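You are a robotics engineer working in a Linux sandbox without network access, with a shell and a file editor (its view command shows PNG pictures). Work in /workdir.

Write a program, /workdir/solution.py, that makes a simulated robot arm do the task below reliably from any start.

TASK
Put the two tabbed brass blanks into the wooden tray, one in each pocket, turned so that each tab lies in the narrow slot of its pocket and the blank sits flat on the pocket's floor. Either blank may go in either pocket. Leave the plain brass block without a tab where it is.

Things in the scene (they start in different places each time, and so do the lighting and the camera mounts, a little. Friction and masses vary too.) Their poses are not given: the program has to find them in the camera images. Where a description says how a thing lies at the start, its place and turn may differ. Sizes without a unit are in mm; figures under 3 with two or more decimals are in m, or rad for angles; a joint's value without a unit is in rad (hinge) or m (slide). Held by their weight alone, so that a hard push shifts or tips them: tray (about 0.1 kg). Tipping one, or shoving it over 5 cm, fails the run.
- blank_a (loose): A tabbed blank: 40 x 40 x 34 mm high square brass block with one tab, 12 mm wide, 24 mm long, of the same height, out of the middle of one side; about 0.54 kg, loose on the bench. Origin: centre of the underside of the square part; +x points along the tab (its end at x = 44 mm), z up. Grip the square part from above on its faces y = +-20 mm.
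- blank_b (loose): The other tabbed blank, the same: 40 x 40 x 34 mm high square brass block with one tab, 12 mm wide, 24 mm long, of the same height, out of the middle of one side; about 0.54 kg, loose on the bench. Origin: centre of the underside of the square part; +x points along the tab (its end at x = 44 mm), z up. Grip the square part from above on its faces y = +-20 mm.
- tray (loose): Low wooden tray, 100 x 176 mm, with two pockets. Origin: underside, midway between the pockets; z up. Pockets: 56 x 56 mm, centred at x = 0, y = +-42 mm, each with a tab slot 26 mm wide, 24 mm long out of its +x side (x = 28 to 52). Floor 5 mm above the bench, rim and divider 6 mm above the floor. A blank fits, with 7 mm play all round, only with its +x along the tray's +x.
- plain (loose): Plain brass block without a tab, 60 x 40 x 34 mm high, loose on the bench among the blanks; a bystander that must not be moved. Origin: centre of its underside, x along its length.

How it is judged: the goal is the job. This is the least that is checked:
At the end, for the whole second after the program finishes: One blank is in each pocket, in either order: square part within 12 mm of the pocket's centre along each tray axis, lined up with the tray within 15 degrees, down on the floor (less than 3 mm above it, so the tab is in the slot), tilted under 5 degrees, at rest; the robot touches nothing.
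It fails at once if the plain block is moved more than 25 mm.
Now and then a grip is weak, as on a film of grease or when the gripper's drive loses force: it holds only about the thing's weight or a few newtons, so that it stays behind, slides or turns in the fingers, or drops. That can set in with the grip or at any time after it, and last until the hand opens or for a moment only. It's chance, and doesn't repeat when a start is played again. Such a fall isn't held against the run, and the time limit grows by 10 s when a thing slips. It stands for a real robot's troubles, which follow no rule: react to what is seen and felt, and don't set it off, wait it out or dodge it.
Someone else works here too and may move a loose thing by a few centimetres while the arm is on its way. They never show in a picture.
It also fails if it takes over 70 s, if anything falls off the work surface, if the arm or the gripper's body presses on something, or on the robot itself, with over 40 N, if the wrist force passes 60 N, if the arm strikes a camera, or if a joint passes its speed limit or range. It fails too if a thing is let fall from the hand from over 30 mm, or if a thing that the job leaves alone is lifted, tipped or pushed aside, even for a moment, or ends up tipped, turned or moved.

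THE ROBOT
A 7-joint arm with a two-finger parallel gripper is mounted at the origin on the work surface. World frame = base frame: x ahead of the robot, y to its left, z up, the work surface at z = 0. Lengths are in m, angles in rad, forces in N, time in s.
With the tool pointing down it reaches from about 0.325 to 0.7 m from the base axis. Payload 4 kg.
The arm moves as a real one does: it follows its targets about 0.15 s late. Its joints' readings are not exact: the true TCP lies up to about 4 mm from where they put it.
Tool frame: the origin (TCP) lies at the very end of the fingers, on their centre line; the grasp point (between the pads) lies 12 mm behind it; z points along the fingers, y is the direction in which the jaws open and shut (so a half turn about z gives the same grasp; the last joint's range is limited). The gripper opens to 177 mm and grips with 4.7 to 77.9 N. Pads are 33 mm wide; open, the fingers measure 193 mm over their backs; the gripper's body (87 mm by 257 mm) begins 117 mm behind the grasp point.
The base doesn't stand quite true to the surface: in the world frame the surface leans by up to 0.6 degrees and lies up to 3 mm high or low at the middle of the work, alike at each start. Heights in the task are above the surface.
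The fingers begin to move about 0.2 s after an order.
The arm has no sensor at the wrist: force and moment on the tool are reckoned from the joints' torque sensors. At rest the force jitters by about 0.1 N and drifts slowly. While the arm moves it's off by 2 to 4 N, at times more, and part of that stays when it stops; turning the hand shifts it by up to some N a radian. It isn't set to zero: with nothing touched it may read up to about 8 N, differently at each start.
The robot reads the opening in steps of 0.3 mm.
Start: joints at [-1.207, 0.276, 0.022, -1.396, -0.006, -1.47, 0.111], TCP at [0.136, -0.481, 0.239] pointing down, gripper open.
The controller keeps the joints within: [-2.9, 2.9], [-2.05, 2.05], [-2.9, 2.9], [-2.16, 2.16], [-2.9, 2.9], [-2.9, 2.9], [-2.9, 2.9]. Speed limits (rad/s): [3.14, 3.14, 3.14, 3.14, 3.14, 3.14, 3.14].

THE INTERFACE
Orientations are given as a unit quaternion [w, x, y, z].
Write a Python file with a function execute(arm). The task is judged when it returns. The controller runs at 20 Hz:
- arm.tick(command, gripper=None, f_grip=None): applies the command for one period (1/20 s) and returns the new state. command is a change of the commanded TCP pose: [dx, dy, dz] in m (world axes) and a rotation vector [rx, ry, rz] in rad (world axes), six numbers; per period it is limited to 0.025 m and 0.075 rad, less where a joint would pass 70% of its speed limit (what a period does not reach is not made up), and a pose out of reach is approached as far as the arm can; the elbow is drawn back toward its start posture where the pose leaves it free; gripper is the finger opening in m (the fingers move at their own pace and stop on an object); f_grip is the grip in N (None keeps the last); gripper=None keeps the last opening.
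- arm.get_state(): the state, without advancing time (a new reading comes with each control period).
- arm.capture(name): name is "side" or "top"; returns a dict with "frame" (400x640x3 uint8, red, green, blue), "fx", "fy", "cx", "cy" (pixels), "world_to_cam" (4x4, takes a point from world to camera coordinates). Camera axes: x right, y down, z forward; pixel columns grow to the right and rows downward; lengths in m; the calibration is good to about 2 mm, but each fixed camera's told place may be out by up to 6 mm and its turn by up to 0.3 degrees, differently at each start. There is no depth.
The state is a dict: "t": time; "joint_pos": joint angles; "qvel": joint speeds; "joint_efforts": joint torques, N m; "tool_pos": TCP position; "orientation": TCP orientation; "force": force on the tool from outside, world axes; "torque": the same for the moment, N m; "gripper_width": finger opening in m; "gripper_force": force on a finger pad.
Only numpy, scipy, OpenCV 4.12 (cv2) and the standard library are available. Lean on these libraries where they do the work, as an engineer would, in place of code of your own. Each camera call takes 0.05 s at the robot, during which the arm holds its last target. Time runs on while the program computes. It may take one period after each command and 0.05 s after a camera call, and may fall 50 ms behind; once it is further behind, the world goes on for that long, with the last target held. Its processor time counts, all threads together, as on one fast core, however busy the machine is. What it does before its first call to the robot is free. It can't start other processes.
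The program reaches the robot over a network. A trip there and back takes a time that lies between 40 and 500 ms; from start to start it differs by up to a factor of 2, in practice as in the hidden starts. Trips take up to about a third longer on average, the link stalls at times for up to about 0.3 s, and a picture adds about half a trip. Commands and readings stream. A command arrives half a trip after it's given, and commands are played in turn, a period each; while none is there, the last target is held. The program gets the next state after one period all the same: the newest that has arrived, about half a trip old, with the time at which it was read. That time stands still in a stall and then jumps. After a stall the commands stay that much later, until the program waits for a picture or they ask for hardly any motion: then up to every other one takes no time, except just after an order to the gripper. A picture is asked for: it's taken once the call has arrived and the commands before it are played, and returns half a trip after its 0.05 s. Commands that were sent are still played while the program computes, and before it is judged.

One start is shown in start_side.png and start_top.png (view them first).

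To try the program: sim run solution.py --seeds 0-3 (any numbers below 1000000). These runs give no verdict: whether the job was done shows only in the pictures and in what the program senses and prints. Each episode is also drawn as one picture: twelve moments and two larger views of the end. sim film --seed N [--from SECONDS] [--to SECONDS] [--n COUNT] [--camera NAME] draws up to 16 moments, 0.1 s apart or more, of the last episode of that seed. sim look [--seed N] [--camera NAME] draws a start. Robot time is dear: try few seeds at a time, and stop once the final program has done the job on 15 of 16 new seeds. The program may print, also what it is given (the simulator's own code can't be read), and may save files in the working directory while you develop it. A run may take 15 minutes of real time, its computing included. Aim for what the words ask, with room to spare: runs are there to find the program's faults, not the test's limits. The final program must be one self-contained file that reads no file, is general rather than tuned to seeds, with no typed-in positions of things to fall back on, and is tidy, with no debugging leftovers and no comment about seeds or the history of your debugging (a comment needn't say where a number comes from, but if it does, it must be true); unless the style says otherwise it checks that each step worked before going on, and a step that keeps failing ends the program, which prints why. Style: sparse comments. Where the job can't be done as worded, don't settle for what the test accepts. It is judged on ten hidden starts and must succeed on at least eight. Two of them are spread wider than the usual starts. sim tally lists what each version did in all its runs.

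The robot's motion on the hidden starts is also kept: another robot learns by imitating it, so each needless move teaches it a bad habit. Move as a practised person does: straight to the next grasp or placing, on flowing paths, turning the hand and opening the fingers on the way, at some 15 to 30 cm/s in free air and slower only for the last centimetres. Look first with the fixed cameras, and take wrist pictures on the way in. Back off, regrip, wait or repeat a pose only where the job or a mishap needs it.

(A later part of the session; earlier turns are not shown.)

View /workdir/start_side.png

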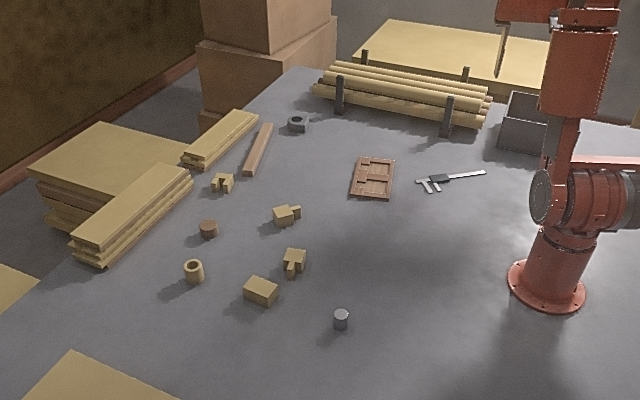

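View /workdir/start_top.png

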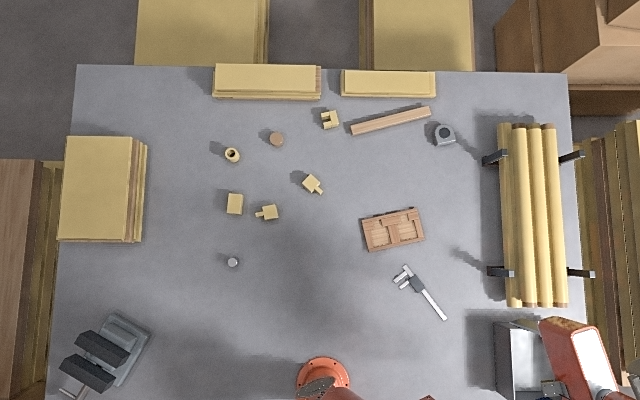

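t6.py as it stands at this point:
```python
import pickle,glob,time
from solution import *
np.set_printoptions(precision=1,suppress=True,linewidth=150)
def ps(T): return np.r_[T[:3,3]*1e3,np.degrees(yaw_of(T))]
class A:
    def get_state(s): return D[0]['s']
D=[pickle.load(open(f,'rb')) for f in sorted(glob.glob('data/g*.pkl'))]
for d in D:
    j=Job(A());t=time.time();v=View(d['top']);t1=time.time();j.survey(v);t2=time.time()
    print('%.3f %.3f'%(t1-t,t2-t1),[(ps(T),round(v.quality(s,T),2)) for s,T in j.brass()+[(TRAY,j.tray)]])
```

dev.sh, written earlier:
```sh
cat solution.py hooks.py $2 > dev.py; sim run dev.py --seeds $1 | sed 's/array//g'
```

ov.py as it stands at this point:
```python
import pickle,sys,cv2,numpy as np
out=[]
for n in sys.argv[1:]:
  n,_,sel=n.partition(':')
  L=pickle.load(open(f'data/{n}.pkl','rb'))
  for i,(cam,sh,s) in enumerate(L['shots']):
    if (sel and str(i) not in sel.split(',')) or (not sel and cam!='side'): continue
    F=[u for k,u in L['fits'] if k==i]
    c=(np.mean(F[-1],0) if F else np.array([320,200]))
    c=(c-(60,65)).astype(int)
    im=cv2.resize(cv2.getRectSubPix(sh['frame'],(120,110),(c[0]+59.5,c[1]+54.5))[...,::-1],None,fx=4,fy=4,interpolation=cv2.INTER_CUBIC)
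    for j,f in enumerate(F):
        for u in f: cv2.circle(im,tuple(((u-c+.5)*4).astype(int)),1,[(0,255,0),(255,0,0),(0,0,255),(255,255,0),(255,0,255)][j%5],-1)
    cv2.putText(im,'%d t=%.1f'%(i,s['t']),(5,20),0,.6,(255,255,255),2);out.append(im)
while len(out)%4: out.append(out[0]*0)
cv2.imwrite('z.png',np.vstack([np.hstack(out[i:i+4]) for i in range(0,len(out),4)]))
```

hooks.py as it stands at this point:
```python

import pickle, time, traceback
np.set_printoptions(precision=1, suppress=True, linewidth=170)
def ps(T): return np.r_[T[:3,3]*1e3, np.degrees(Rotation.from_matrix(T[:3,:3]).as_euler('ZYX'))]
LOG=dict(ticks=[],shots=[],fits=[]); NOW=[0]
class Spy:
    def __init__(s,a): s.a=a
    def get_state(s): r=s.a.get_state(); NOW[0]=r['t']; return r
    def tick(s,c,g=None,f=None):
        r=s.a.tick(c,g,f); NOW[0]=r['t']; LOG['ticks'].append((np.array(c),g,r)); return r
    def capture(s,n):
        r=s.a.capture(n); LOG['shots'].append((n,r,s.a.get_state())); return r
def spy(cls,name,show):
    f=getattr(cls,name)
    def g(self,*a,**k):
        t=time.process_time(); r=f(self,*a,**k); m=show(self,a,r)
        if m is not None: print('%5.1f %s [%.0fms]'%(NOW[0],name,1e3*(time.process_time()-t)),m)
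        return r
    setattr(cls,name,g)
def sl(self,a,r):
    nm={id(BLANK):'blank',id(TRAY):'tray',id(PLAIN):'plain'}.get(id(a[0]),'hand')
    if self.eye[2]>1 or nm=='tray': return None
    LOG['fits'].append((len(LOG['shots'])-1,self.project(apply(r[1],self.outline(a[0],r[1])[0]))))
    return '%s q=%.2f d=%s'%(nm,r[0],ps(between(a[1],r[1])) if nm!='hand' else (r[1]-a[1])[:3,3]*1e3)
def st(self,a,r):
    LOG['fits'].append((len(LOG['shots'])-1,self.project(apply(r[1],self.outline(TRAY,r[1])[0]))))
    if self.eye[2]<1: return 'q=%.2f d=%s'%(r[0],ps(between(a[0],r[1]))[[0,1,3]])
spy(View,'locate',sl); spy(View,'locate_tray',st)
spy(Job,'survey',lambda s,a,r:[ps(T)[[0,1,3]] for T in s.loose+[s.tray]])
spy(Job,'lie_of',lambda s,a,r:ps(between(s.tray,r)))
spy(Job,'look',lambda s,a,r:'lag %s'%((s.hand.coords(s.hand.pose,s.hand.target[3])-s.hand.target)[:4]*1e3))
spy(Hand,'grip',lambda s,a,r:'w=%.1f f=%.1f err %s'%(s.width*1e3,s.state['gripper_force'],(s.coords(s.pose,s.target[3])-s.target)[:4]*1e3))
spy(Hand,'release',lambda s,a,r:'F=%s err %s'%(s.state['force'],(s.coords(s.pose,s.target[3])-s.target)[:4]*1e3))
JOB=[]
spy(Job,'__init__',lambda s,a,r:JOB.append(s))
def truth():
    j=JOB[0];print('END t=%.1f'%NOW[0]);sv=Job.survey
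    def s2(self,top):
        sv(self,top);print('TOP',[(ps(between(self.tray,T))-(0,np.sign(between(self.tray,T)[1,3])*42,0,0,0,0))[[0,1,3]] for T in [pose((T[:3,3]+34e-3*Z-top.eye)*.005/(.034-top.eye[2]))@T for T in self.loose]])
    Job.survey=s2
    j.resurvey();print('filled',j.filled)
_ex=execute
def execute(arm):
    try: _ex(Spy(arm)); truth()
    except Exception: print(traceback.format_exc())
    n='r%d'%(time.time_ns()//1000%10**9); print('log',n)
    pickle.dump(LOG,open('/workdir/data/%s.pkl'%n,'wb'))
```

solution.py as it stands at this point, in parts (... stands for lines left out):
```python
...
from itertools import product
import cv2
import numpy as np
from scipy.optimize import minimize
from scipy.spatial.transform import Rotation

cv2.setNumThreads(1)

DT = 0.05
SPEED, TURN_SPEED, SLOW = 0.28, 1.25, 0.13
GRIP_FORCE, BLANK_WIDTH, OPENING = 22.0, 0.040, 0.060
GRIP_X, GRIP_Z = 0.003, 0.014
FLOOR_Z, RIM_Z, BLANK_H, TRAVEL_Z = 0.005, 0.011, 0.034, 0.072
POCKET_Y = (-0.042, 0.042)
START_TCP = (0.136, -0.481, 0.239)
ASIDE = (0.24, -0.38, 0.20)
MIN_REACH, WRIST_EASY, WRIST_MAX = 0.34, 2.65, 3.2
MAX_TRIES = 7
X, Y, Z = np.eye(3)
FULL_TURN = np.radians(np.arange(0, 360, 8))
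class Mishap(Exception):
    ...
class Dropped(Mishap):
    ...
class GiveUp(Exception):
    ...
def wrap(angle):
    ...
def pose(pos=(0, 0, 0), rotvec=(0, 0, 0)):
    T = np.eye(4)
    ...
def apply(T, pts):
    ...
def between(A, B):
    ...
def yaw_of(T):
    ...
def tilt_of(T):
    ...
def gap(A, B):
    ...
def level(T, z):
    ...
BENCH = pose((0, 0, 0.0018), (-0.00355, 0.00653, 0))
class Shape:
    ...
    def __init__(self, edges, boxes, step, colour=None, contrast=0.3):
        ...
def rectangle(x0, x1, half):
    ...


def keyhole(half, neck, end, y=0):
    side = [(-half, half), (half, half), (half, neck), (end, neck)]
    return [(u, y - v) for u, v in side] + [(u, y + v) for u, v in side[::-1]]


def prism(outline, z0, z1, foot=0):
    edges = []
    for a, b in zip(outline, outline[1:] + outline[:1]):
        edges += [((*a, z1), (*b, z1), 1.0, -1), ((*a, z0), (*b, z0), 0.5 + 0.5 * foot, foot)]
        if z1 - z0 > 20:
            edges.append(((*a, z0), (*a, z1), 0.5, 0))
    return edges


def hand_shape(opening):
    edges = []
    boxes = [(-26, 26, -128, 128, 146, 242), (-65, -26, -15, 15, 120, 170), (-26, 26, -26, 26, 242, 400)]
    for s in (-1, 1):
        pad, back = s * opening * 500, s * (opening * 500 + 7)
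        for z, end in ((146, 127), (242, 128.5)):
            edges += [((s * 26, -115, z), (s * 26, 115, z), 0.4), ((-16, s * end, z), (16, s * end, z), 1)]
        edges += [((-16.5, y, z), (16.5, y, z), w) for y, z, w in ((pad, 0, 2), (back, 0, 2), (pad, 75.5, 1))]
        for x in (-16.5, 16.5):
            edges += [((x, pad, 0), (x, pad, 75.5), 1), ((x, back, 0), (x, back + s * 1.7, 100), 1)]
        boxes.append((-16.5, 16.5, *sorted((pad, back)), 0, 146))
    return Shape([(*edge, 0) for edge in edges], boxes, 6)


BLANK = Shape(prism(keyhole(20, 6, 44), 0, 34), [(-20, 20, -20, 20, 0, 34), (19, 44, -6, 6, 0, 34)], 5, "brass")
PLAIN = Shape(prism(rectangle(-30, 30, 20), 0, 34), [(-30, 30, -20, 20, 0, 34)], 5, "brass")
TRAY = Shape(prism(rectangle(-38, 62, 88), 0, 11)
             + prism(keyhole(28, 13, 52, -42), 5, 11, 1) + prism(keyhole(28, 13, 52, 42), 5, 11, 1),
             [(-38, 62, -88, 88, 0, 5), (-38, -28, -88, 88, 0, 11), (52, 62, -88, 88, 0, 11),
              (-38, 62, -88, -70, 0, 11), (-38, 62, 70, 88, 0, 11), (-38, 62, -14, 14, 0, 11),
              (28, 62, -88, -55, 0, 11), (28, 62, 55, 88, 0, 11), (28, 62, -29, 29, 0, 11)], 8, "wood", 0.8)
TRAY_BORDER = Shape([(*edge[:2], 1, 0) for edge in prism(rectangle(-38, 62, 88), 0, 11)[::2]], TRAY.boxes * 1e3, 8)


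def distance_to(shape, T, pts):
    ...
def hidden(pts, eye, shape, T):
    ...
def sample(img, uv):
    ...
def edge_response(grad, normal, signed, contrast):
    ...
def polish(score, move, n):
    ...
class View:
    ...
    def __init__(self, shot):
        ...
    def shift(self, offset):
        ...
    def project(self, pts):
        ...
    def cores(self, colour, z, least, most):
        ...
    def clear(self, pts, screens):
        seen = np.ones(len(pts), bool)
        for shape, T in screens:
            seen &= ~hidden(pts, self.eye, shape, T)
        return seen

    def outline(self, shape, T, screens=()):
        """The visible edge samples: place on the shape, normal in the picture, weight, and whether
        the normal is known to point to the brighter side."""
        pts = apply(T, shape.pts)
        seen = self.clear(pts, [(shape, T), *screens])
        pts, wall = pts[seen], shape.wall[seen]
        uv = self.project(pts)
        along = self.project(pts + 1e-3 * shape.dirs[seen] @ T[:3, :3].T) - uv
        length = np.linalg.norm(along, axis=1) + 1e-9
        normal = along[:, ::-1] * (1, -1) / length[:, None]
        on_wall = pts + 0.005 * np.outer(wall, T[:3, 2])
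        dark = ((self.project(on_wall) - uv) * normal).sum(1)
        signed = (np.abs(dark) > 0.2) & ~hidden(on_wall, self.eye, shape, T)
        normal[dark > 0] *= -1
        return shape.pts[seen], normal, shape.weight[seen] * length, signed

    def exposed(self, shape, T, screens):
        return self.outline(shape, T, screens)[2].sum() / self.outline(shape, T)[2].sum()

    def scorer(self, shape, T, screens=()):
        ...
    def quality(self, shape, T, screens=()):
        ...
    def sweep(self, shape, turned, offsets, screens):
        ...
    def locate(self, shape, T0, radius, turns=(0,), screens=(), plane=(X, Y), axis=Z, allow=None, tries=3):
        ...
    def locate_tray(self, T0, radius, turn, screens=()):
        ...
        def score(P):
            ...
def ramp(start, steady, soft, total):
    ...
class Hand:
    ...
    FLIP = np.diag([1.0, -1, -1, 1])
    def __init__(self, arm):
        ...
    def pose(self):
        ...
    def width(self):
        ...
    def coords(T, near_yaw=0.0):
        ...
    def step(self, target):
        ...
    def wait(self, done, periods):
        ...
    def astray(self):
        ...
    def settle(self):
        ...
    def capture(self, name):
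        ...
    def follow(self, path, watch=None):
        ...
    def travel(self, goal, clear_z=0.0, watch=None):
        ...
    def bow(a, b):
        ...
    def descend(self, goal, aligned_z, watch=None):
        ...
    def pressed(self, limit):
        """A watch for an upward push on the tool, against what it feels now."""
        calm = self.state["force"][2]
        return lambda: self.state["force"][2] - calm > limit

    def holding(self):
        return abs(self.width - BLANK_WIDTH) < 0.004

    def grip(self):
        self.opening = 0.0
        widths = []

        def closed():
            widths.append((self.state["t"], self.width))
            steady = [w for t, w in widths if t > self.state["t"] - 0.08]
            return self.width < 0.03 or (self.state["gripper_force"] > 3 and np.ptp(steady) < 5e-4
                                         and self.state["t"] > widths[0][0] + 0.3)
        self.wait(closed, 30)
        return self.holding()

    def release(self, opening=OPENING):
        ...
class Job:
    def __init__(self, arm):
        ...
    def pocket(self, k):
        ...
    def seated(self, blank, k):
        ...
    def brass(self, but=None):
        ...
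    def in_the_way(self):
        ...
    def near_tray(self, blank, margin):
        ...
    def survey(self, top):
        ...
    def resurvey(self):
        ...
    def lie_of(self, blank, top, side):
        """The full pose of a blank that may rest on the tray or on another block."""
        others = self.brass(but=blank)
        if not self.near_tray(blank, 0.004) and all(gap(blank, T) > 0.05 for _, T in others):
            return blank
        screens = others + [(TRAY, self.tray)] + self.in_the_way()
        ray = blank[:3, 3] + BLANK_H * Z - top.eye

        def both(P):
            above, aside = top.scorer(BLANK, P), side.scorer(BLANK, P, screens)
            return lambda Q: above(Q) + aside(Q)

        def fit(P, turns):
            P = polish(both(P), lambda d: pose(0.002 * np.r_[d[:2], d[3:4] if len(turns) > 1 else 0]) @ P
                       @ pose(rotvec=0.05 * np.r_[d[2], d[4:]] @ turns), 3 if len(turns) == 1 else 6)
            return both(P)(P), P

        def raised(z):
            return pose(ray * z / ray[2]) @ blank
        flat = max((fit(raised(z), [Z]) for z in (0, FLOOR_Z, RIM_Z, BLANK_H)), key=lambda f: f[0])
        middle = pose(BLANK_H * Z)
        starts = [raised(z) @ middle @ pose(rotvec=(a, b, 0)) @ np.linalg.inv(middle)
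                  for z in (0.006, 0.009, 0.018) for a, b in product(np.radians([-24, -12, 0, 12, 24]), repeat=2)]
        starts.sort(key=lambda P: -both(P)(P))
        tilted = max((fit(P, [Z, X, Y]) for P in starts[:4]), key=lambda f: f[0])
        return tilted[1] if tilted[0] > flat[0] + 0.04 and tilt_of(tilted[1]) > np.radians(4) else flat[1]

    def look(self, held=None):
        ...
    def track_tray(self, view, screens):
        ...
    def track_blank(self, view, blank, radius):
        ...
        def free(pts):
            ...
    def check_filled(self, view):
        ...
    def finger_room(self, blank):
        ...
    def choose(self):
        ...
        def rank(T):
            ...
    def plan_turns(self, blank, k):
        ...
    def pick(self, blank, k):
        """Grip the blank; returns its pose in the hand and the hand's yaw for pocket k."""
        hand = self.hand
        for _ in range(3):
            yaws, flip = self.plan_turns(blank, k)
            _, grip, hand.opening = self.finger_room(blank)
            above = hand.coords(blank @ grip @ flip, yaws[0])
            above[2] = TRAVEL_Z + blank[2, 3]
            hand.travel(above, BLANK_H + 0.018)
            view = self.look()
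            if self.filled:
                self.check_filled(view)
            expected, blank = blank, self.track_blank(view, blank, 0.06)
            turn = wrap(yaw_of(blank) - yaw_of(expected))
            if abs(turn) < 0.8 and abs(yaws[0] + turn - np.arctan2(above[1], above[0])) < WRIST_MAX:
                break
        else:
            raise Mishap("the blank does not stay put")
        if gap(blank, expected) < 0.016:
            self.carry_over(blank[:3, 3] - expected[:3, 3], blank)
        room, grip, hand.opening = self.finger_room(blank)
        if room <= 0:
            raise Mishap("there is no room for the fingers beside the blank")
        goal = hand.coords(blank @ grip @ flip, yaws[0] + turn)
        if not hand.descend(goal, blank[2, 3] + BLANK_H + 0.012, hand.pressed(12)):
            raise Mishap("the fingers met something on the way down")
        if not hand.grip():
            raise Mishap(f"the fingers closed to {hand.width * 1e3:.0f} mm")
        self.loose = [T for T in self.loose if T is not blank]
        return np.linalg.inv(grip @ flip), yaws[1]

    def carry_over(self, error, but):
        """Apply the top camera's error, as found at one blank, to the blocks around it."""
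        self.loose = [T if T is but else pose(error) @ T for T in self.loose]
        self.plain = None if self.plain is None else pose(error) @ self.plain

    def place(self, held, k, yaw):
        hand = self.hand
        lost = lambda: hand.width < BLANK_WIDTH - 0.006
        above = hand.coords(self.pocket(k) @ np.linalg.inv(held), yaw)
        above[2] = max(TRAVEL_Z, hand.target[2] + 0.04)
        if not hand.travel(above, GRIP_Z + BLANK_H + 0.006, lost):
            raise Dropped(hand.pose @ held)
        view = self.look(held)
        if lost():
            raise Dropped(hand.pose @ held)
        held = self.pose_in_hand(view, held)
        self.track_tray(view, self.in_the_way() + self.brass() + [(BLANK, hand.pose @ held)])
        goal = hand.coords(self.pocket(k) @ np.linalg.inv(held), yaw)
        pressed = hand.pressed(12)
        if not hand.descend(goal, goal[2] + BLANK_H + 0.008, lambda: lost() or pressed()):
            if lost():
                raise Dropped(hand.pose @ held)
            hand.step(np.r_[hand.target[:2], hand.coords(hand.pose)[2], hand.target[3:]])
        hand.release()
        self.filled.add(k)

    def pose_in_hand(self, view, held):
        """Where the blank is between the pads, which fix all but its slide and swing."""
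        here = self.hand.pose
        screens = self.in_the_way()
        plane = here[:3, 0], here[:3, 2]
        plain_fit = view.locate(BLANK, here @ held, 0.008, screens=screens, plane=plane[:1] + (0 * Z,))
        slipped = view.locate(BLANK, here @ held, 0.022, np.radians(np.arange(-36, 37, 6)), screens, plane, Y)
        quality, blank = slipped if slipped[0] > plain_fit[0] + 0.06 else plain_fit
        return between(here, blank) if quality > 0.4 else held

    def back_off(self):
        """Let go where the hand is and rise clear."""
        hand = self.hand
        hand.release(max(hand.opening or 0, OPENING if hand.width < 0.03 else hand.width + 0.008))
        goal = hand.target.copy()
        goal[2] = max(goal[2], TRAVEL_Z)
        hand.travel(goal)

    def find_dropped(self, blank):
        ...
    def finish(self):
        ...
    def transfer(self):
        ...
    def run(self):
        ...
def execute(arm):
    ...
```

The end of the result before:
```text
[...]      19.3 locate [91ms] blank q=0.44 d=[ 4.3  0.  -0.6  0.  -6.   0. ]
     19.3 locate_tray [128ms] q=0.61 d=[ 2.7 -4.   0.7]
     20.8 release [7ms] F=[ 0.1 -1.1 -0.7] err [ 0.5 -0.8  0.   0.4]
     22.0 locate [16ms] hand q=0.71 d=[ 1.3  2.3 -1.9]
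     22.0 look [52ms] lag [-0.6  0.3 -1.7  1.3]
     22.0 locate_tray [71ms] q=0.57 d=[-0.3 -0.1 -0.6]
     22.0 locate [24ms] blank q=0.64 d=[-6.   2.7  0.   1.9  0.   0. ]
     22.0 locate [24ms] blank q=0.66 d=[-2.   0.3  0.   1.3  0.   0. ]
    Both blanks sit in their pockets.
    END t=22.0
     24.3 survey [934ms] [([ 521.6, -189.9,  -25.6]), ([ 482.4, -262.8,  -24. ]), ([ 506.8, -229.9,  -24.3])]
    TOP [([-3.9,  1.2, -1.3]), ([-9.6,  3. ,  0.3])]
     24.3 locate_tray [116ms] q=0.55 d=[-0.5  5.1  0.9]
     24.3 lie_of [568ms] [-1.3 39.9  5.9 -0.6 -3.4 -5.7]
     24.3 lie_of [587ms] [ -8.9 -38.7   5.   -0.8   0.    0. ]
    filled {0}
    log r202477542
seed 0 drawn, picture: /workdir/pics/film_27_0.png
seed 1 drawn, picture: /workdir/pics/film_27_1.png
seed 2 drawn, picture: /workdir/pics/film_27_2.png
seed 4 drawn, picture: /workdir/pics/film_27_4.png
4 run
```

```bash
cd /workdir; sed -e 's/(60,65)/(35,55)/;s/(120,110)/(70,80)/;s/+59.5/+34.5/;s/+54.5/+39.5/;s/fx=4,fy=4/fx=7,fy=7/;s/\*4)/*7)/;s/np.mean(F\[-1\],0)/np.mean(F[1],0)+(0,15)/;s/enumerate(F)/enumerate(F[:2])/' ov.py > ov2.py; python3 ov2.py r202477542:2,4 r209291793:2,4 r224090047:4,6 r209037302:2,4
```

View /workdir/z.png

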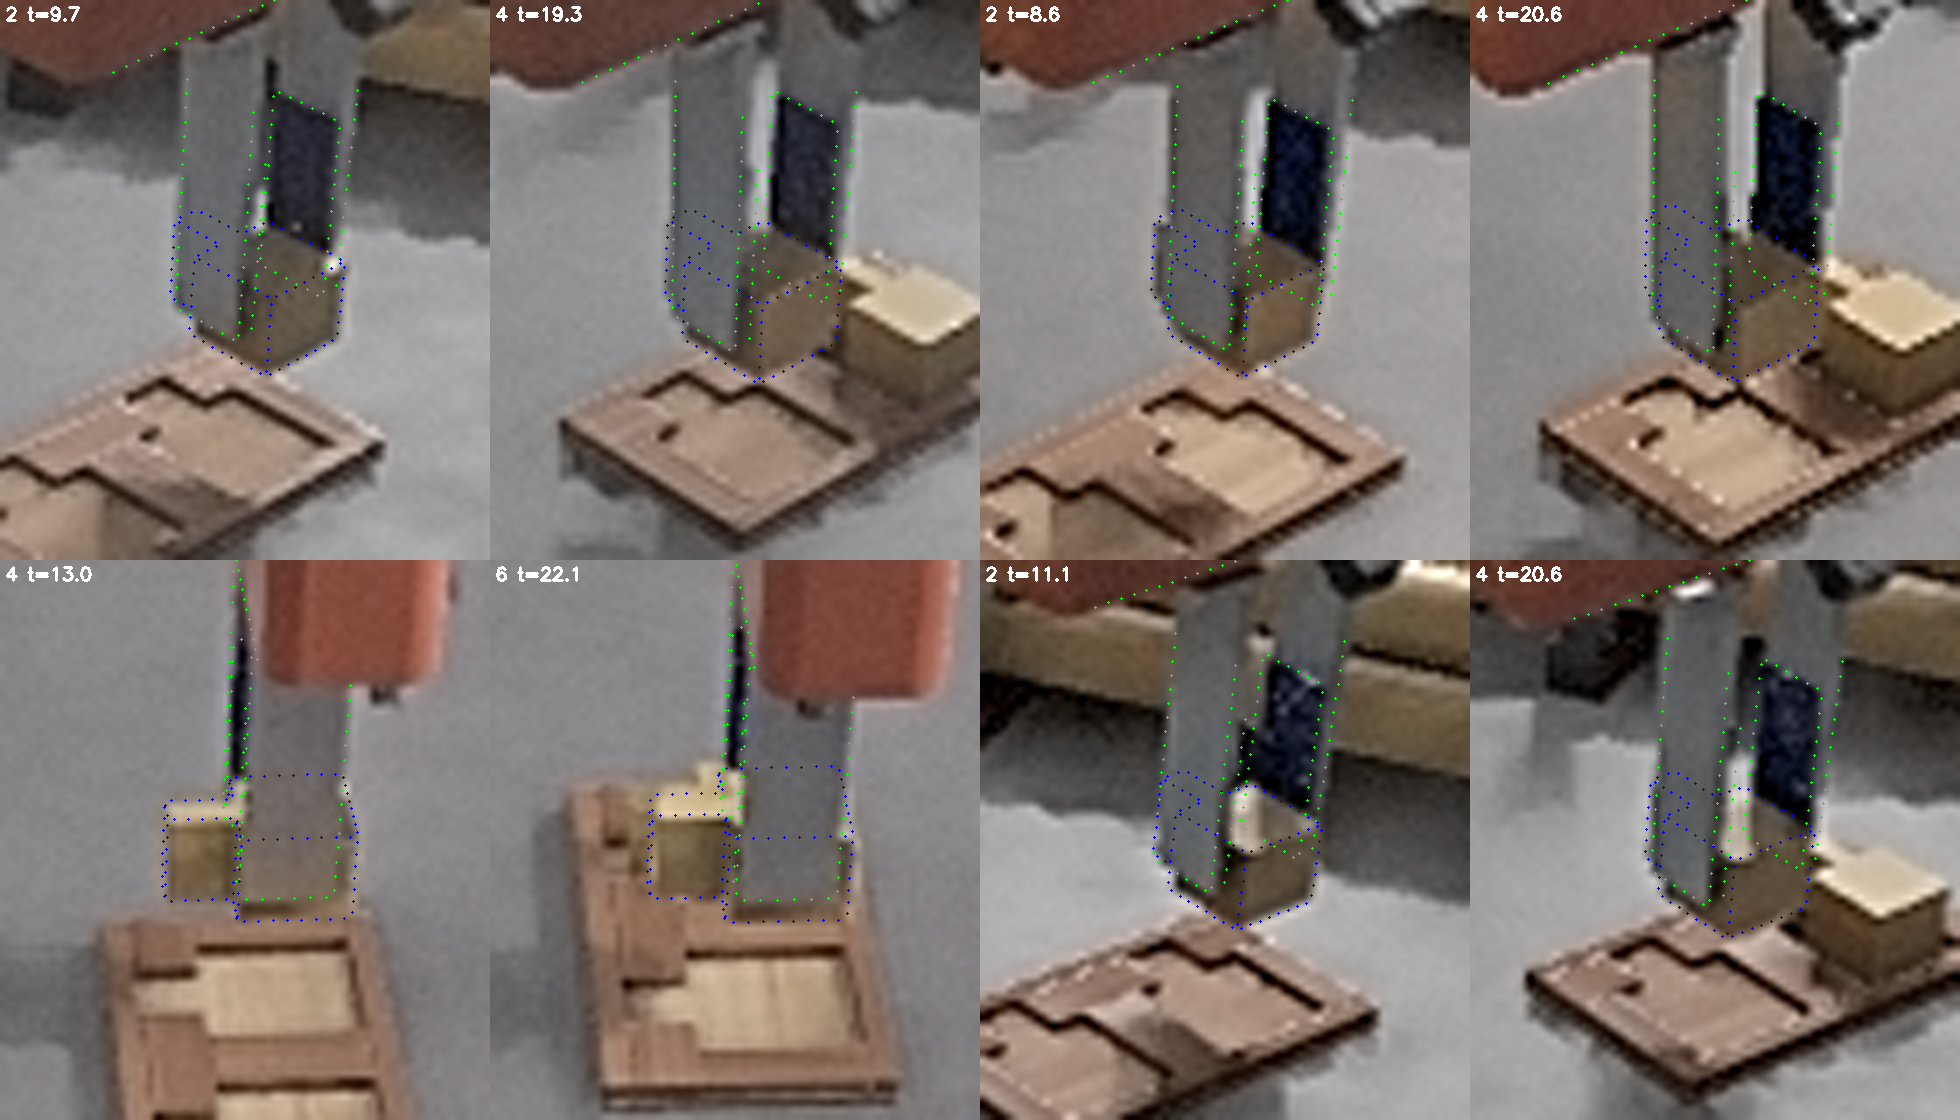

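```bash
cd /workdir; python3 - <<'E'
s=open('solution.py').read()
def rep(a,b):
    global s
    assert s.count(a)==1,a
    s=s.replace(a,b)
rep('def prism(outline, z0, z1, foot=0):','def prism(outline, z0, z1, top=0, foot=0):')
rep('(*b, z1), 1.0, -1)','(*b, z1), 1.0, top)')
rep('prism(rectangle(-38, 62, 88), 0, 11)\n','prism(rectangle(-38, 62, 88), 0, 11, -1)\n')
s=s.replace('5, 11, 1)','5, 11, -1, 1)')
a=s.index('def hand_shape');b=s.index('BLANK = Shape')
s=s[:a]+'''def hand_shape(opening):
    """The gripper's body and fingers, with sizes fitted to pictures of them."""
    edges = []
    boxes = [(-26, 26, -128, 128, 148, 244), (-65, -26, -15, 15, 120, 170), (-26, 26, -26, 26, 244, 400)]
    for s in (-1, 1):
        pad, back = s * opening * 500, s * (opening * 500 + 7)
        for z, end in ((148, 127), (244, 128.5)):
            edges += [((s * 26, -115, z), (s * 26, 115, z), 0.4), ((-16, s * end, z), (16, s * end, z), 1)]
        edges += [((-16.5, y, z), (16.5, y, z), w) for y, z, w in ((pad, 2, 2), (back, 2, 2), (pad, 77.5, 1))]
        for x in (-16.5, 16.5):
            edges += [((x, pad, 2), (x, pad, 77.5), 1), ((x, back, 2), (x, back + s * 1.7, 100), 1)]
        boxes.append((-16.5, 16.5, *sorted((pad, back)), 2, 148))
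    return Shape([(*edge, 0) for edge in edges], boxes, 6)


'''+s[b:]
rep('''        seen = np.ones(len(pts), bool)
        for shape''','''        uv = self.project(pts)
        seen = np.all((uv > 1) & (uv < np.array(self.chroma.shape[::-1]) - 2), axis=1)
        for shape''')
rep('/ self.outline(shape, T)[2].sum()','/ (self.outline(shape, T)[2].sum() + 1e-9)')
rep('0.28, 1.25, 0.13','0.28, 1.35, 0.14')
rep('''        return np.linalg.inv(grip @ flip), yaws[1]''','''        held = np.linalg.inv(grip @ flip)
        held[[0, 2], 3] = between(hand.pose, blank)[[0, 2], 3]
        return held, yaws[1]''')
a=s.index('    def place(self');b=s.index('    def pose_in_hand')
s=s[:a]+'''    def place(self, held, k, yaw):
        hand = self.hand
        for _ in range(3):
            above = hand.coords(self.pocket(k) @ np.linalg.inv(held), yaw)
            above[2] = max(TRAVEL_Z, hand.target[2] + 0.04)
            if hand.travel(above, GRIP_Z + BLANK_H + 0.006, hand.emptied):
                view = self.look(held)
            if hand.emptied():
                raise Dropped(hand.pose @ held)
            held = self.pose_in_hand(view, held)
            self.track_tray(view, self.in_the_way() + self.brass() + [(BLANK, hand.pose @ held)])
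            goal = hand.coords(pose(0.0008 * Z) @ self.pocket(k) @ np.linalg.inv(held), yaw)
            pressed = hand.pressed(15)
            stopped = lambda: hand.emptied() or pressed()
            down = hand.descend(goal, goal[2] + BLANK_H + 0.008, stopped) and not hand.wait(stopped, 2)
            if hand.emptied():
                raise Dropped(hand.pose @ held)
            if down:
                hand.release()
                self.filled.add(k)
                return
            print("The blank touched down early; lifting it to aim again.")
        raise Mishap("the blank does not go into its pocket")

'''+s[b:]
rep('''    def grip(self):''','''    def emptied(self):
        return self.width < BLANK_WIDTH - 0.006

    def grip(self):''')
rep('''        middle = pose(BLANK_H * Z)
''','''        if self.near_tray(blank, 0.001) and flat[1][2, 3] < RIM_Z - 0.003 and distance_to(
                TRAY, self.tray, apply(level(flat[1], RIM_Z - 0.003), BLANK.pts)) > 0.0015:
            return level(flat[1], FLOOR_Z)
        middle = pose(BLANK_H * Z)
''')
rep('flat[0] + 0.04 and','flat[0] + 0.06 and')
rep('''        hand.release(max(hand.opening or 0, OPENING if hand.width < 0.03 else hand.width + 0.008))
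''','''        if hand.opening == 0:
            hand.release(OPENING if hand.emptied() else hand.width + 0.012)
''')
open('solution.py','w').write(s)
h=open('hooks.py').read()
h=h.replace("    return '%s q=%.2f d=%s'%(nm","    if nm=='blank' and a[2]==.02 and r[0]>.55: return None\n    return '%s q=%.2f d=%s'%(nm")
open('hooks.py','w').write(h)
E
OMP_NUM_THREADS=1 python3 t6.py | sed 's/array//g;s/np.float64//g' | cut -c1-200; sh dev.sh 4-7
```

```text
0.044 1.365 [(([534.9, 128.4,   0. , 119.5]), (0.76)), (([392.4, 373.3,   0. , -66.3]), (0.72)), (([632. , 119.1,   0. ,  14.9]), (0.75)), (([443. , -73.4,   0. ,  26.2]), (0.33))]
0.023 2.027 [(([ 529.3,  210.7,    0. , -118.4]), (0.73)), (([428.3, 198.8,   0. , 172.5]), (0.72)), (([681.3, 364.1,   0. ,  92.5]), (0.69)), (([ 499.4, -307. ,    0. ,  -28. ]), (0.35))]
0.009 0.850 [(([503.3, 169.7,   0. , -13.8]), (0.74)), (([ 647.9,   56.4,    0. , -178.1]), (0.7)), (([404.8,  96.5,   0. ,  -0.7]), (0.76)), (([ 407.2, -307.9,    0. ,    5.6]), (0.3))]
0.010 0.555 [(([659.3,  83.4,   0. ,  27.5]), (0.76)), (([625.6, 238.1,   0. , 177.2]), (0.71)), (([479.7,  71.3,   0. ,  45.4]), (0.83)), (([ 525.4, -157.4,    0. ,  -23.4]), (0.37))]
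0.006 1.196 [(([437.1, 123. ,   0. , 130. ]), (0.75)), (([ 614.3,  289.2,    0. , -118.9]), (0.67)), (([645.5, 104.9,   0. , 155.2]), (0.74)), (([ 506.6, -230.3,    0. ,  -24.3]), (0.32))]
0.007 0.859 [(([415.6, 186.5,   0. ,  74.9]), (0.8)), (([485.8, 216. ,   0. , 105.8]), (0.77)), (([506.4, 299.7,   0. , 145.3]), (0.72)), (([ 629.6, -201.2,    0. ,  -12.1]), (0.23))]
0.006 1.155 [(([ 445.1,  268.6,    0. , -123.5]), (0.72)), (([618.2, -48.2,   0. ,  43.8]), (0.7)), (([505.4, 121. ,   0. , 139.7]), (0.75)), (([ 464.6, -138.1,    0. ,   -6.9]), (0.33))]
0.008 0.870 [(([ 594.4,  225.9,    0. , -168.7]), (0.69)), (([660.3, 148.3,   0. , -64.8]), (0.66)), (([416.9, 143. ,   0. ,  33. ]), (0.79)), (([ 427.7, -191.5,    0. ,  -15.4]), (0.33))]
0.007 1.041 [(([485.7,  49.3,   0. ,  69.5]), (0.79)), (([680. , 130.8,   0. ,  92.2]), (0.72)), (([526.4, 288.3,   0. , 118.8]), (0.73)), (([ 496.8, -166.6,    0. ,   15.3]), (0.27))]
0.007 1.676 [(([548.4,  82.9,   0. ,   2.5]), (0.75)), (([519. , 296.6,   0. , -37.9]), (0.68)), (([464.3, 103.9,   0. ,   9.4]), (0.79)), (([ 532.8, -253. ,    0. ,   16.3]), (0.27))]
0.008 0.951 [(([ 514. ,   68. ,    0. , -100.4]), (0.74)), (([606.3, 269.6,   0. , 159.6]), (0.67)), (([431.2,  62.6,   0. ,   2.5]), (0.77)), (([ 683.4, -158.3,    0. ,  -20.2]), (0.3))]
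0.007 1.467 [(([452.1,  60.8,   0. ,  70. ]), (0.78)), (([630.1, 230.8,   0. , -24.1]), (0.63)), (([651.5,  69.5,   0. , 128.6]), (0.71)), (([ 379.2, -281.6,    0. ,  -26.7]), (0.36))]
seed 4: ran (25.68 s, 0.91 s of it while the program computed)
  peaks (forces smoothed over 0.04 s; joint_speed as a share of its limit): {'wrist_N': 8.06, 'joint_speed': 0.45}
  printed:
      0.1 survey [1143ms] [([437.1, 123. , 130. ]), ([ 614.3,  289.2, -118.9]), ([ 506.6, -230.3,  -24.3])]
      4.3 locate [32ms] hand q=0.74 d=[ 1.5  1.9 -1.4]
      4.3 look [97ms] lag [-0.3 -1.  -0.5  0.4]
      4.3 locate [159ms] blank q=0.60 d=[ 0.9 -2.1  0.   1.6  0.   0. ]
      5.8 grip [14ms] w=39.8 f=22.0 err [-2.2  1.7 -1.3  4.6]
      9.2 locate [24ms] hand q=0.65 d=[-0.2  1.8 -2.1]
      9.2 look [78ms] lag [ 0.2 -0.2 -1.8 -1. ]
      9.2 locate [24ms] blank q=0.36 d=[ 2.  0.  0.  0.  0. -0.]
      9.2 locate [64ms] blank q=0.40 d=[ 13.6   0.   -0.1  -0.  -47.1   0. ]
      9.2 locate_tray [120ms] q=0.61 d=[1.  6.4 0.5]
     10.8 release [10ms] F=[-1.2 -1.6  0.5] err [-0.9 -0.3 -1.9  0.7]
     14.3 locate [32ms] hand q=0.70 d=[ 0.6  1.1 -1. ]
     14.3 look [74ms] lag [-0.3  0.8  0.2  1.9]
     14.3 locate_tray [103ms] q=0.65 d=[-2.1  1.4  0.2]
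     14.3 locate [39ms] blank q=0.62 d=[-0.8  1.5  0.  -0.1  0.   0. ]
     14.3 locate [155ms] blank q=0.63 d=[-1.6 -1.7  0.  -0.6  0.   0. ]
     15.7 grip [14ms] w=39.8 f=22.0 err [-0.6 -0.7 -2.3  1.7]
     18.9 locate [24ms] hand q=0.67 d=[ 1.   2.9 -2.8]
     18.9 look [72ms] lag [0.  0.5 0.4 3.7]
     18.9 locate [19ms] blank q=0.57 d=[ 1.8  0.   0.   0.   0.  -0. ]
     18.9 locate [67ms] blank q=0.59 d=[-1.4  0.   0.7  0.   5.8 -0. ]
     18.9 locate_tray [105ms] q=0.65 d=[ 2.2 -3.8 -0.2]
     20.5 release [10ms] F=[ 0.4 -0.  -0.8] err [ 0.1 -0.7 -0.2  0.4]
     21.8 locate [24ms] hand q=0.71 d=[ 0.8  3.  -2.9]
     21.8 look [62ms] lag [-0.5  0.2 -1.6  1.1]
     21.8 locate_tray [87ms] q=0.61 d=[ 0.3 -0.3  0.3]
     21.8 locate [32ms] blank q=0.64 d=[-0.9  1.5  0.  -0.   0.   0. ]
     21.8 locate [41ms] blank q=0.64 d=[-2.2 -1.   0.   1.   0.   0. ]
    Both blanks sit in their pockets.
    END t=21.8
     24.1 survey [714ms] [([ 520.4, -191.2,  -24.7]), ([ 488.4, -266.6,  -24. ]), ([ 507. , -229.4,  -23.8])]
    TOP [([-4.1, -1.1, -0.9]), ([-2.8,  1.4, -0.2])]
     24.1 locate_tray [92ms] q=0.59 d=[1.8 2.7 0.2]
     24.1 lie_of [88ms] [-3.9 41.2  5.  -1.3  0.   0. ]
     24.1 lie_of [72ms] [ -2.  -40.5   5.    0.5   0.    0. ]
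    filled {0, 1}
    log r422848544
seed 5: ran (30.47 s, 1.05 s of it while the program computed)
  peaks (forces smoothed over 0.04 s; joint_speed as a share of its limit): {'wrist_N': 8.33, 'joint_speed': 0.28}
  printed:
      0.1 survey [910ms] [([415.6, 186.5,  74.9]), ([485.8, 216. , 105.8]), ([ 629.6, -201.2,  -12.1])]
      4.3 locate [24ms] hand q=0.72 d=[2.9 0.6 1. ]
      4.3 look [86ms] lag [-0.  -1.4 -0.4 -0.3]
      4.3 locate [138ms] blank q=0.59 d=[ 0.   3.3  0.  -0.2  0.   0. ]
      5.8 grip [14ms] w=39.8 f=22.0 err [-1.7  1.  -1.2  3.7]
      9.1 locate [28ms] hand q=0.66 d=[ 0.9 -0.2  0.8]
      9.1 look [76ms] lag [-0.3 -0.  -1.1 -0.3]
      9.1 locate [16ms] blank q=0.65 d=[-0.5  0.   0.   0.   0.  -0. ]
      9.1 locate [67ms] blank q=0.67 d=[ 1.6  0.  -0.2  0.  -2.3 -0. ]
      9.1 locate_tray [104ms] q=0.55 d=[ 1.2  3.6 -1. ]
     10.8 release [13ms] F=[-0.7 -4.4 -0.5] err [ 0.6 -1.1 -1.   0.2]
     14.0 locate [28ms] hand q=0.72 d=[2.  0.9 0.1]
     14.0 look [75ms] lag [ 0.7 -4.  -0.2 -4.5]
     14.0 locate [139ms] blank q=0.65 d=[-0.9 -0.4  0.   0.3  0.   0. ]
     15.4 grip [13ms] w=39.8 f=22.0 err [-1.8 -0.5 -1.3 -2.4]
    The blank slipped out of the fingers.
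     16.8 release [19ms] F=[ 3.3 -8.1 -0.9] err [-0.7 -1.1  0.4 -1.7]
     17.6 locate [32ms] hand q=0.71 d=[1.7 0.3 0.6]
     17.6 look [75ms] lag [-0.4 -0.3 -0.5  0.2]
     17.6 locate [222ms] blank q=0.62 d=[2.1 2.7 0.  0.1 0.  0. ]
     18.4 locate [24ms] hand q=0.71 d=[4.1 1.2 1. ]
     18.4 look [75ms] lag [-0.4  2.  -1.1  3.2]
     18.4 locate [132ms] blank q=0.65 d=[-0.2  2.7  0.  -0.2  0.   0. ]
     19.9 grip [15ms] w=39.8 f=22.0 err [ 0.8  0.1 -0.4 -0. ]
     22.9 locate [28ms] hand q=0.64 d=[ 0.7 -1.5  2.2]
     22.9 look [79ms] lag [-0.6 -0.1 -1.4  0.1]
     22.9 locate [16ms] blank q=0.64 d=[ 3.1  0.  -0.  -0.   0.  -0. ]
     22.9 locate [48ms] blank q=0.68 d=[ 1.6  0.  -0.9 -0.  -3.1 -0. ]
     22.9 locate_tray [107ms] q=0.54 d=[-2.4  3.2  0. ]
     22.9 locate_tray [216ms] q=0.54 d=[-2.5  3.3  0.2]
     24.6 release [12ms] F=[-2.3 -5.3 -1.6] err [ 1.4 -0.  -2.2  1.7]
     25.9 locate [24ms] hand q=0.70 d=[1.9 0.1 1. ]
     25.9 look [69ms] lag [-0.3 -1.2 -0.6 -1.4]
     25.9 locate_tray [96ms] q=0.45 d=[ 1.4 -2.6  0.6]
     25.9 locate_tray [216ms] q=0.45 d=[ 1.2 -2.6  0.6]
     25.9 locate [36ms] blank q=0.65 d=[ 0.1 -0.1  0.  -1.7  0.   0. ]
     25.9 locate [36ms] blank q=0.71 d=[-5.1  3.2  0.  -1.3  0.   0. ]
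    Both blanks sit in their pockets.
    END t=25.9
     28.9 survey [671ms] [([ 638.1, -156.9,  -13.7]), ([ 622.8, -244. ,  -11.7]), ([ 629.4, -201. ,  -12.2])]
    TOP [([-2. ,  3.6, -1.5]), ([ 1.4, -0.4,  0.5])]
     28.9 locate_tray [120ms] q=0.46 d=[ 0.7  3.8 -0.4]
     28.9 lie_of [129ms] [-2.7 45.2  5.  -0.8  0.   0. ]
     28.9 lie_of [87ms] [  1.1 -42.1   5.    0.6   0.    0. ]
    filled {0, 1}
    log r452510511
seed 6: ran (24.06 s, 0.84 s of it while the program computed)
  peaks (forces smoothed over 0.04 s; joint_speed as a share of its limit): {'wrist_N': 7.6, 'joint_speed': 0.58}
  printed:
      0.1 survey [1096ms] [([ 445.1,  268.6, -123.5]), ([618.2, -48.2,  43.8]), ([ 464.6, -138.1,   -6.9])]
      4.1 locate [24ms] hand q=0.82 d=[ 1.7 -0.7  1.8]
      4.1 look [81ms] lag [-0.4 -0.8 -0.3  0.5]
      4.1 locate [131ms] blank q=0.74 d=[ 1.8  4.5  0.  -3.5  0.   0. ]
      5.6 grip [13ms] w=39.8 f=22.0 err [-1.8  2.1 -1.5  2.6]
      7.7 locate [24ms] hand q=0.71 d=[ 1.1 -0.9  1.7]
      7.7 look [72ms] lag [-0.7 -0.7 -0.4 -2.7]
      7.7 locate [16ms] blank q=0.69 d=[ 2.6  0.   0.   0.   0.  -0. ]
      7.7 locate [48ms] blank q=0.70 d=[ 2.7  0.   0.8 -0.  -0.2  0. ]
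      7.7 locate_tray [107ms] q=0.69 d=[-2.1  6.8 -0.9]
      9.3 release [9ms] F=[-4.8  1.5 -0.1] err [ 0.9 -0.4 -0.3 -0.1]
     12.4 locate [16ms] hand q=0.73 d=[4.1 0.7 1.3]
     12.4 look [61ms] lag [-0.4 -0.3 -0.   0.5]
     12.4 locate_tray [82ms] q=0.69 d=[-2.5 -3.3  0.3]
     12.4 locate [32ms] blank q=0.62 d=[-0.5 -0.9  0.   0.6  0.   0. ]
     12.4 locate [123ms] blank q=0.63 d=[ 0.7  0.8  0.  -1.4  0.   0. ]
     13.9 grip [13ms] w=39.8 f=22.0 err [-0.4 -0.  -0.5  1.8]
     17.1 locate [28ms] hand q=0.71 d=[ 2.5 -0.3  1.6]
     17.1 look [75ms] lag [-0.6 -0.8 -0.2  1.8]
     17.1 locate [20ms] blank q=0.62 d=[-0.2 -0.   0.  -0.   0.   0. ]
     17.1 locate [56ms] blank q=0.66 d=[-0.  -0.  -0.4 -0.  -0.9  0. ]
     17.1 locate_tray [119ms] q=0.66 d=[1.8 2.3 0.1]
     18.6 release [11ms] F=[-6.4  2.7  0.4] err [ 0.6 -0.6 -0.2  0.3]
     19.9 locate [20ms] hand q=0.80 d=[ 1.4 -0.2  1. ]
     19.9 look [65ms] lag [-1.4  0.1 -2.   1.8]
     19.9 locate_tray [91ms] q=0.63 d=[ 1.1 -1.1  0. ]
     19.9 locate [36ms] blank q=0.59 d=[-0.9 -1.2  0.   0.1  0.   0. ]
     19.9 locate [32ms] blank q=0.69 d=[ 1.2 -0.7  0.  -0.1  0.   0. ]
    Both blanks sit in their pockets.
    END t=19.9
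     22.5 survey [777ms] [([468.6, -96. ,  -7.3]), ([ 457. , -179.2,   -7.4]), ([ 464.1, -137.6,   -7. ])]
    TOP [([-0.9,  0.3, -0.3]), ([-2.3,  0.7, -0.4])]
     22.5 locate_tray [72ms] q=0.62 d=[-1.3  4.3 -0.5]
     22.5 lie_of [75ms] [-0.2 41.6  5.   0.8  0.   0. ]
     22.5 lie_of [91ms] [ -2.  -41.1   5.   -1.3   0.    0. ]
    filled {0, 1}
    log r419149451
seed 7: ran (27.57 s, 0.94 s of it while the program computed)
  peaks (forces smoothed over 0.04 s; joint_speed as a share of its limit): {'wrist_N': 8.8, 'joint_speed': 0.34}
  printed:
      0.1 survey [775ms] [([ 594.4,  225.9, -168.7]), ([660.3, 148.3, -64.8]), ([ 427.7, -191.5,  -15.4])]
      4.6 locate [22ms] hand q=0.70 d=[5.6 2.  0.8]
      4.6 look [83ms] lag [-0.2 -0.7 -0.3 -0.3]
      4.6 locate [120ms] blank q=0.59 d=[-5.4  0.8  0.  -0.1  0.   0. ]
      6.2 grip [13ms] w=39.8 f=22.0 err [ 0.2 -0.3 -1.   1.4]
      9.2 locate [24ms] hand q=0.68 d=[4.  1.2 0.8]
      9.2 look [78ms] lag [-0.5 -1.1  1.  -0.2]
      9.2 locate [24ms] blank q=0.53 d=[ 2.2  0.   0.   0.   0.  -0. ]
      9.2 locate [88ms] blank q=0.54 d=[ 1.7 -0.   0.4  0.   1.4  0. ]
      9.2 locate_tray [119ms] q=0.63 d=[-3.1  5.1 -0.4]
     10.8 release [8ms] F=[-1.2  0.4  0.7] err [ 0.2 -0.8 -0.1  0.3]
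     15.2 locate [28ms] hand q=0.74 d=[3.6 1.7 0.1]
     15.2 look [75ms] lag [-0.5 -0.8 -0.   0. ]
     15.2 locate_tray [108ms] q=0.66 d=[ 1.5 -1.2  0.7]
     15.2 locate [32ms] blank q=0.65 d=[-2.6 -1.4  0.  -0.3  0.   0. ]
     15.2 locate [149ms] blank q=0.64 d=[-0.5  1.7  0.   0.4  0.   0. ]
     16.6 grip [14ms] w=40.1 f=22.0 err [-1.8 -0.4 -1.3 -2. ]
     20.8 locate [24ms] hand q=0.70 d=[4.5 0.8 1.5]
     20.8 look [70ms] lag [-0.1  0.4 -0.5  0.2]
     20.8 locate [15ms] blank q=0.51 d=[ 0.7 -0.   0.  -0.   0.   0. ]
     20.8 locate [48ms] blank q=0.52 d=[ 0.3 -0.  -0.3 -0.   0.7  0. ]
     20.8 locate_tray [91ms] q=0.67 d=[-2.7  2.2 -0.6]
     22.3 release [12ms] F=[-0.1 -0.5 -0.8] err [-0.1 -0.7 -1.3  0.9]
     23.6 locate [24ms] hand q=0.76 d=[4.2 1.3 0.8]
     23.6 look [75ms] lag [-1.   0.2 -1.4  0.8]
     23.6 locate_tray [114ms] q=0.63 d=[ 1.1 -1.4  0. ]
     23.6 locate [36ms] blank q=0.68 d=[-1.8 -0.6  0.  -0.9  0.   0. ]
     23.6 locate [40ms] blank q=0.70 d=[-2.1  0.9  0.   0.2  0.   0. ]
    Both blanks sit in their pockets.
    END t=23.6
     25.9 survey [894ms] [([ 436.6, -149.8,  -16.5]), ([ 413.7, -232.6,  -15.7]), ([ 427.8, -190. ,  -15.3])]
    TOP [([-2.5, -0.2, -1.1]), ([-2.7, -1.8, -0.3])]
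     25.9 locate_tray [124ms] q=0.61 d=[-3.   3.1 -0.3]
     25.9 lie_of [132ms] [-2.  42.8  5.  -0.4  0.   0. ]
     25.9 lie_of [128ms] [ -2.1 -42.8   5.   -0.5   0.    0. ]
    filled {0, 1}
    log r425672816
seed 4 drawn, picture: /workdir/pics/film_31_4.png
seed 5 drawn, picture: /workdir/pics/film_31_5.png
seed 6 drawn, picture: /workdir/pics/film_31_6.png
seed 7 drawn, picture: /workdir/pics/film_31_7.png
4 run
```

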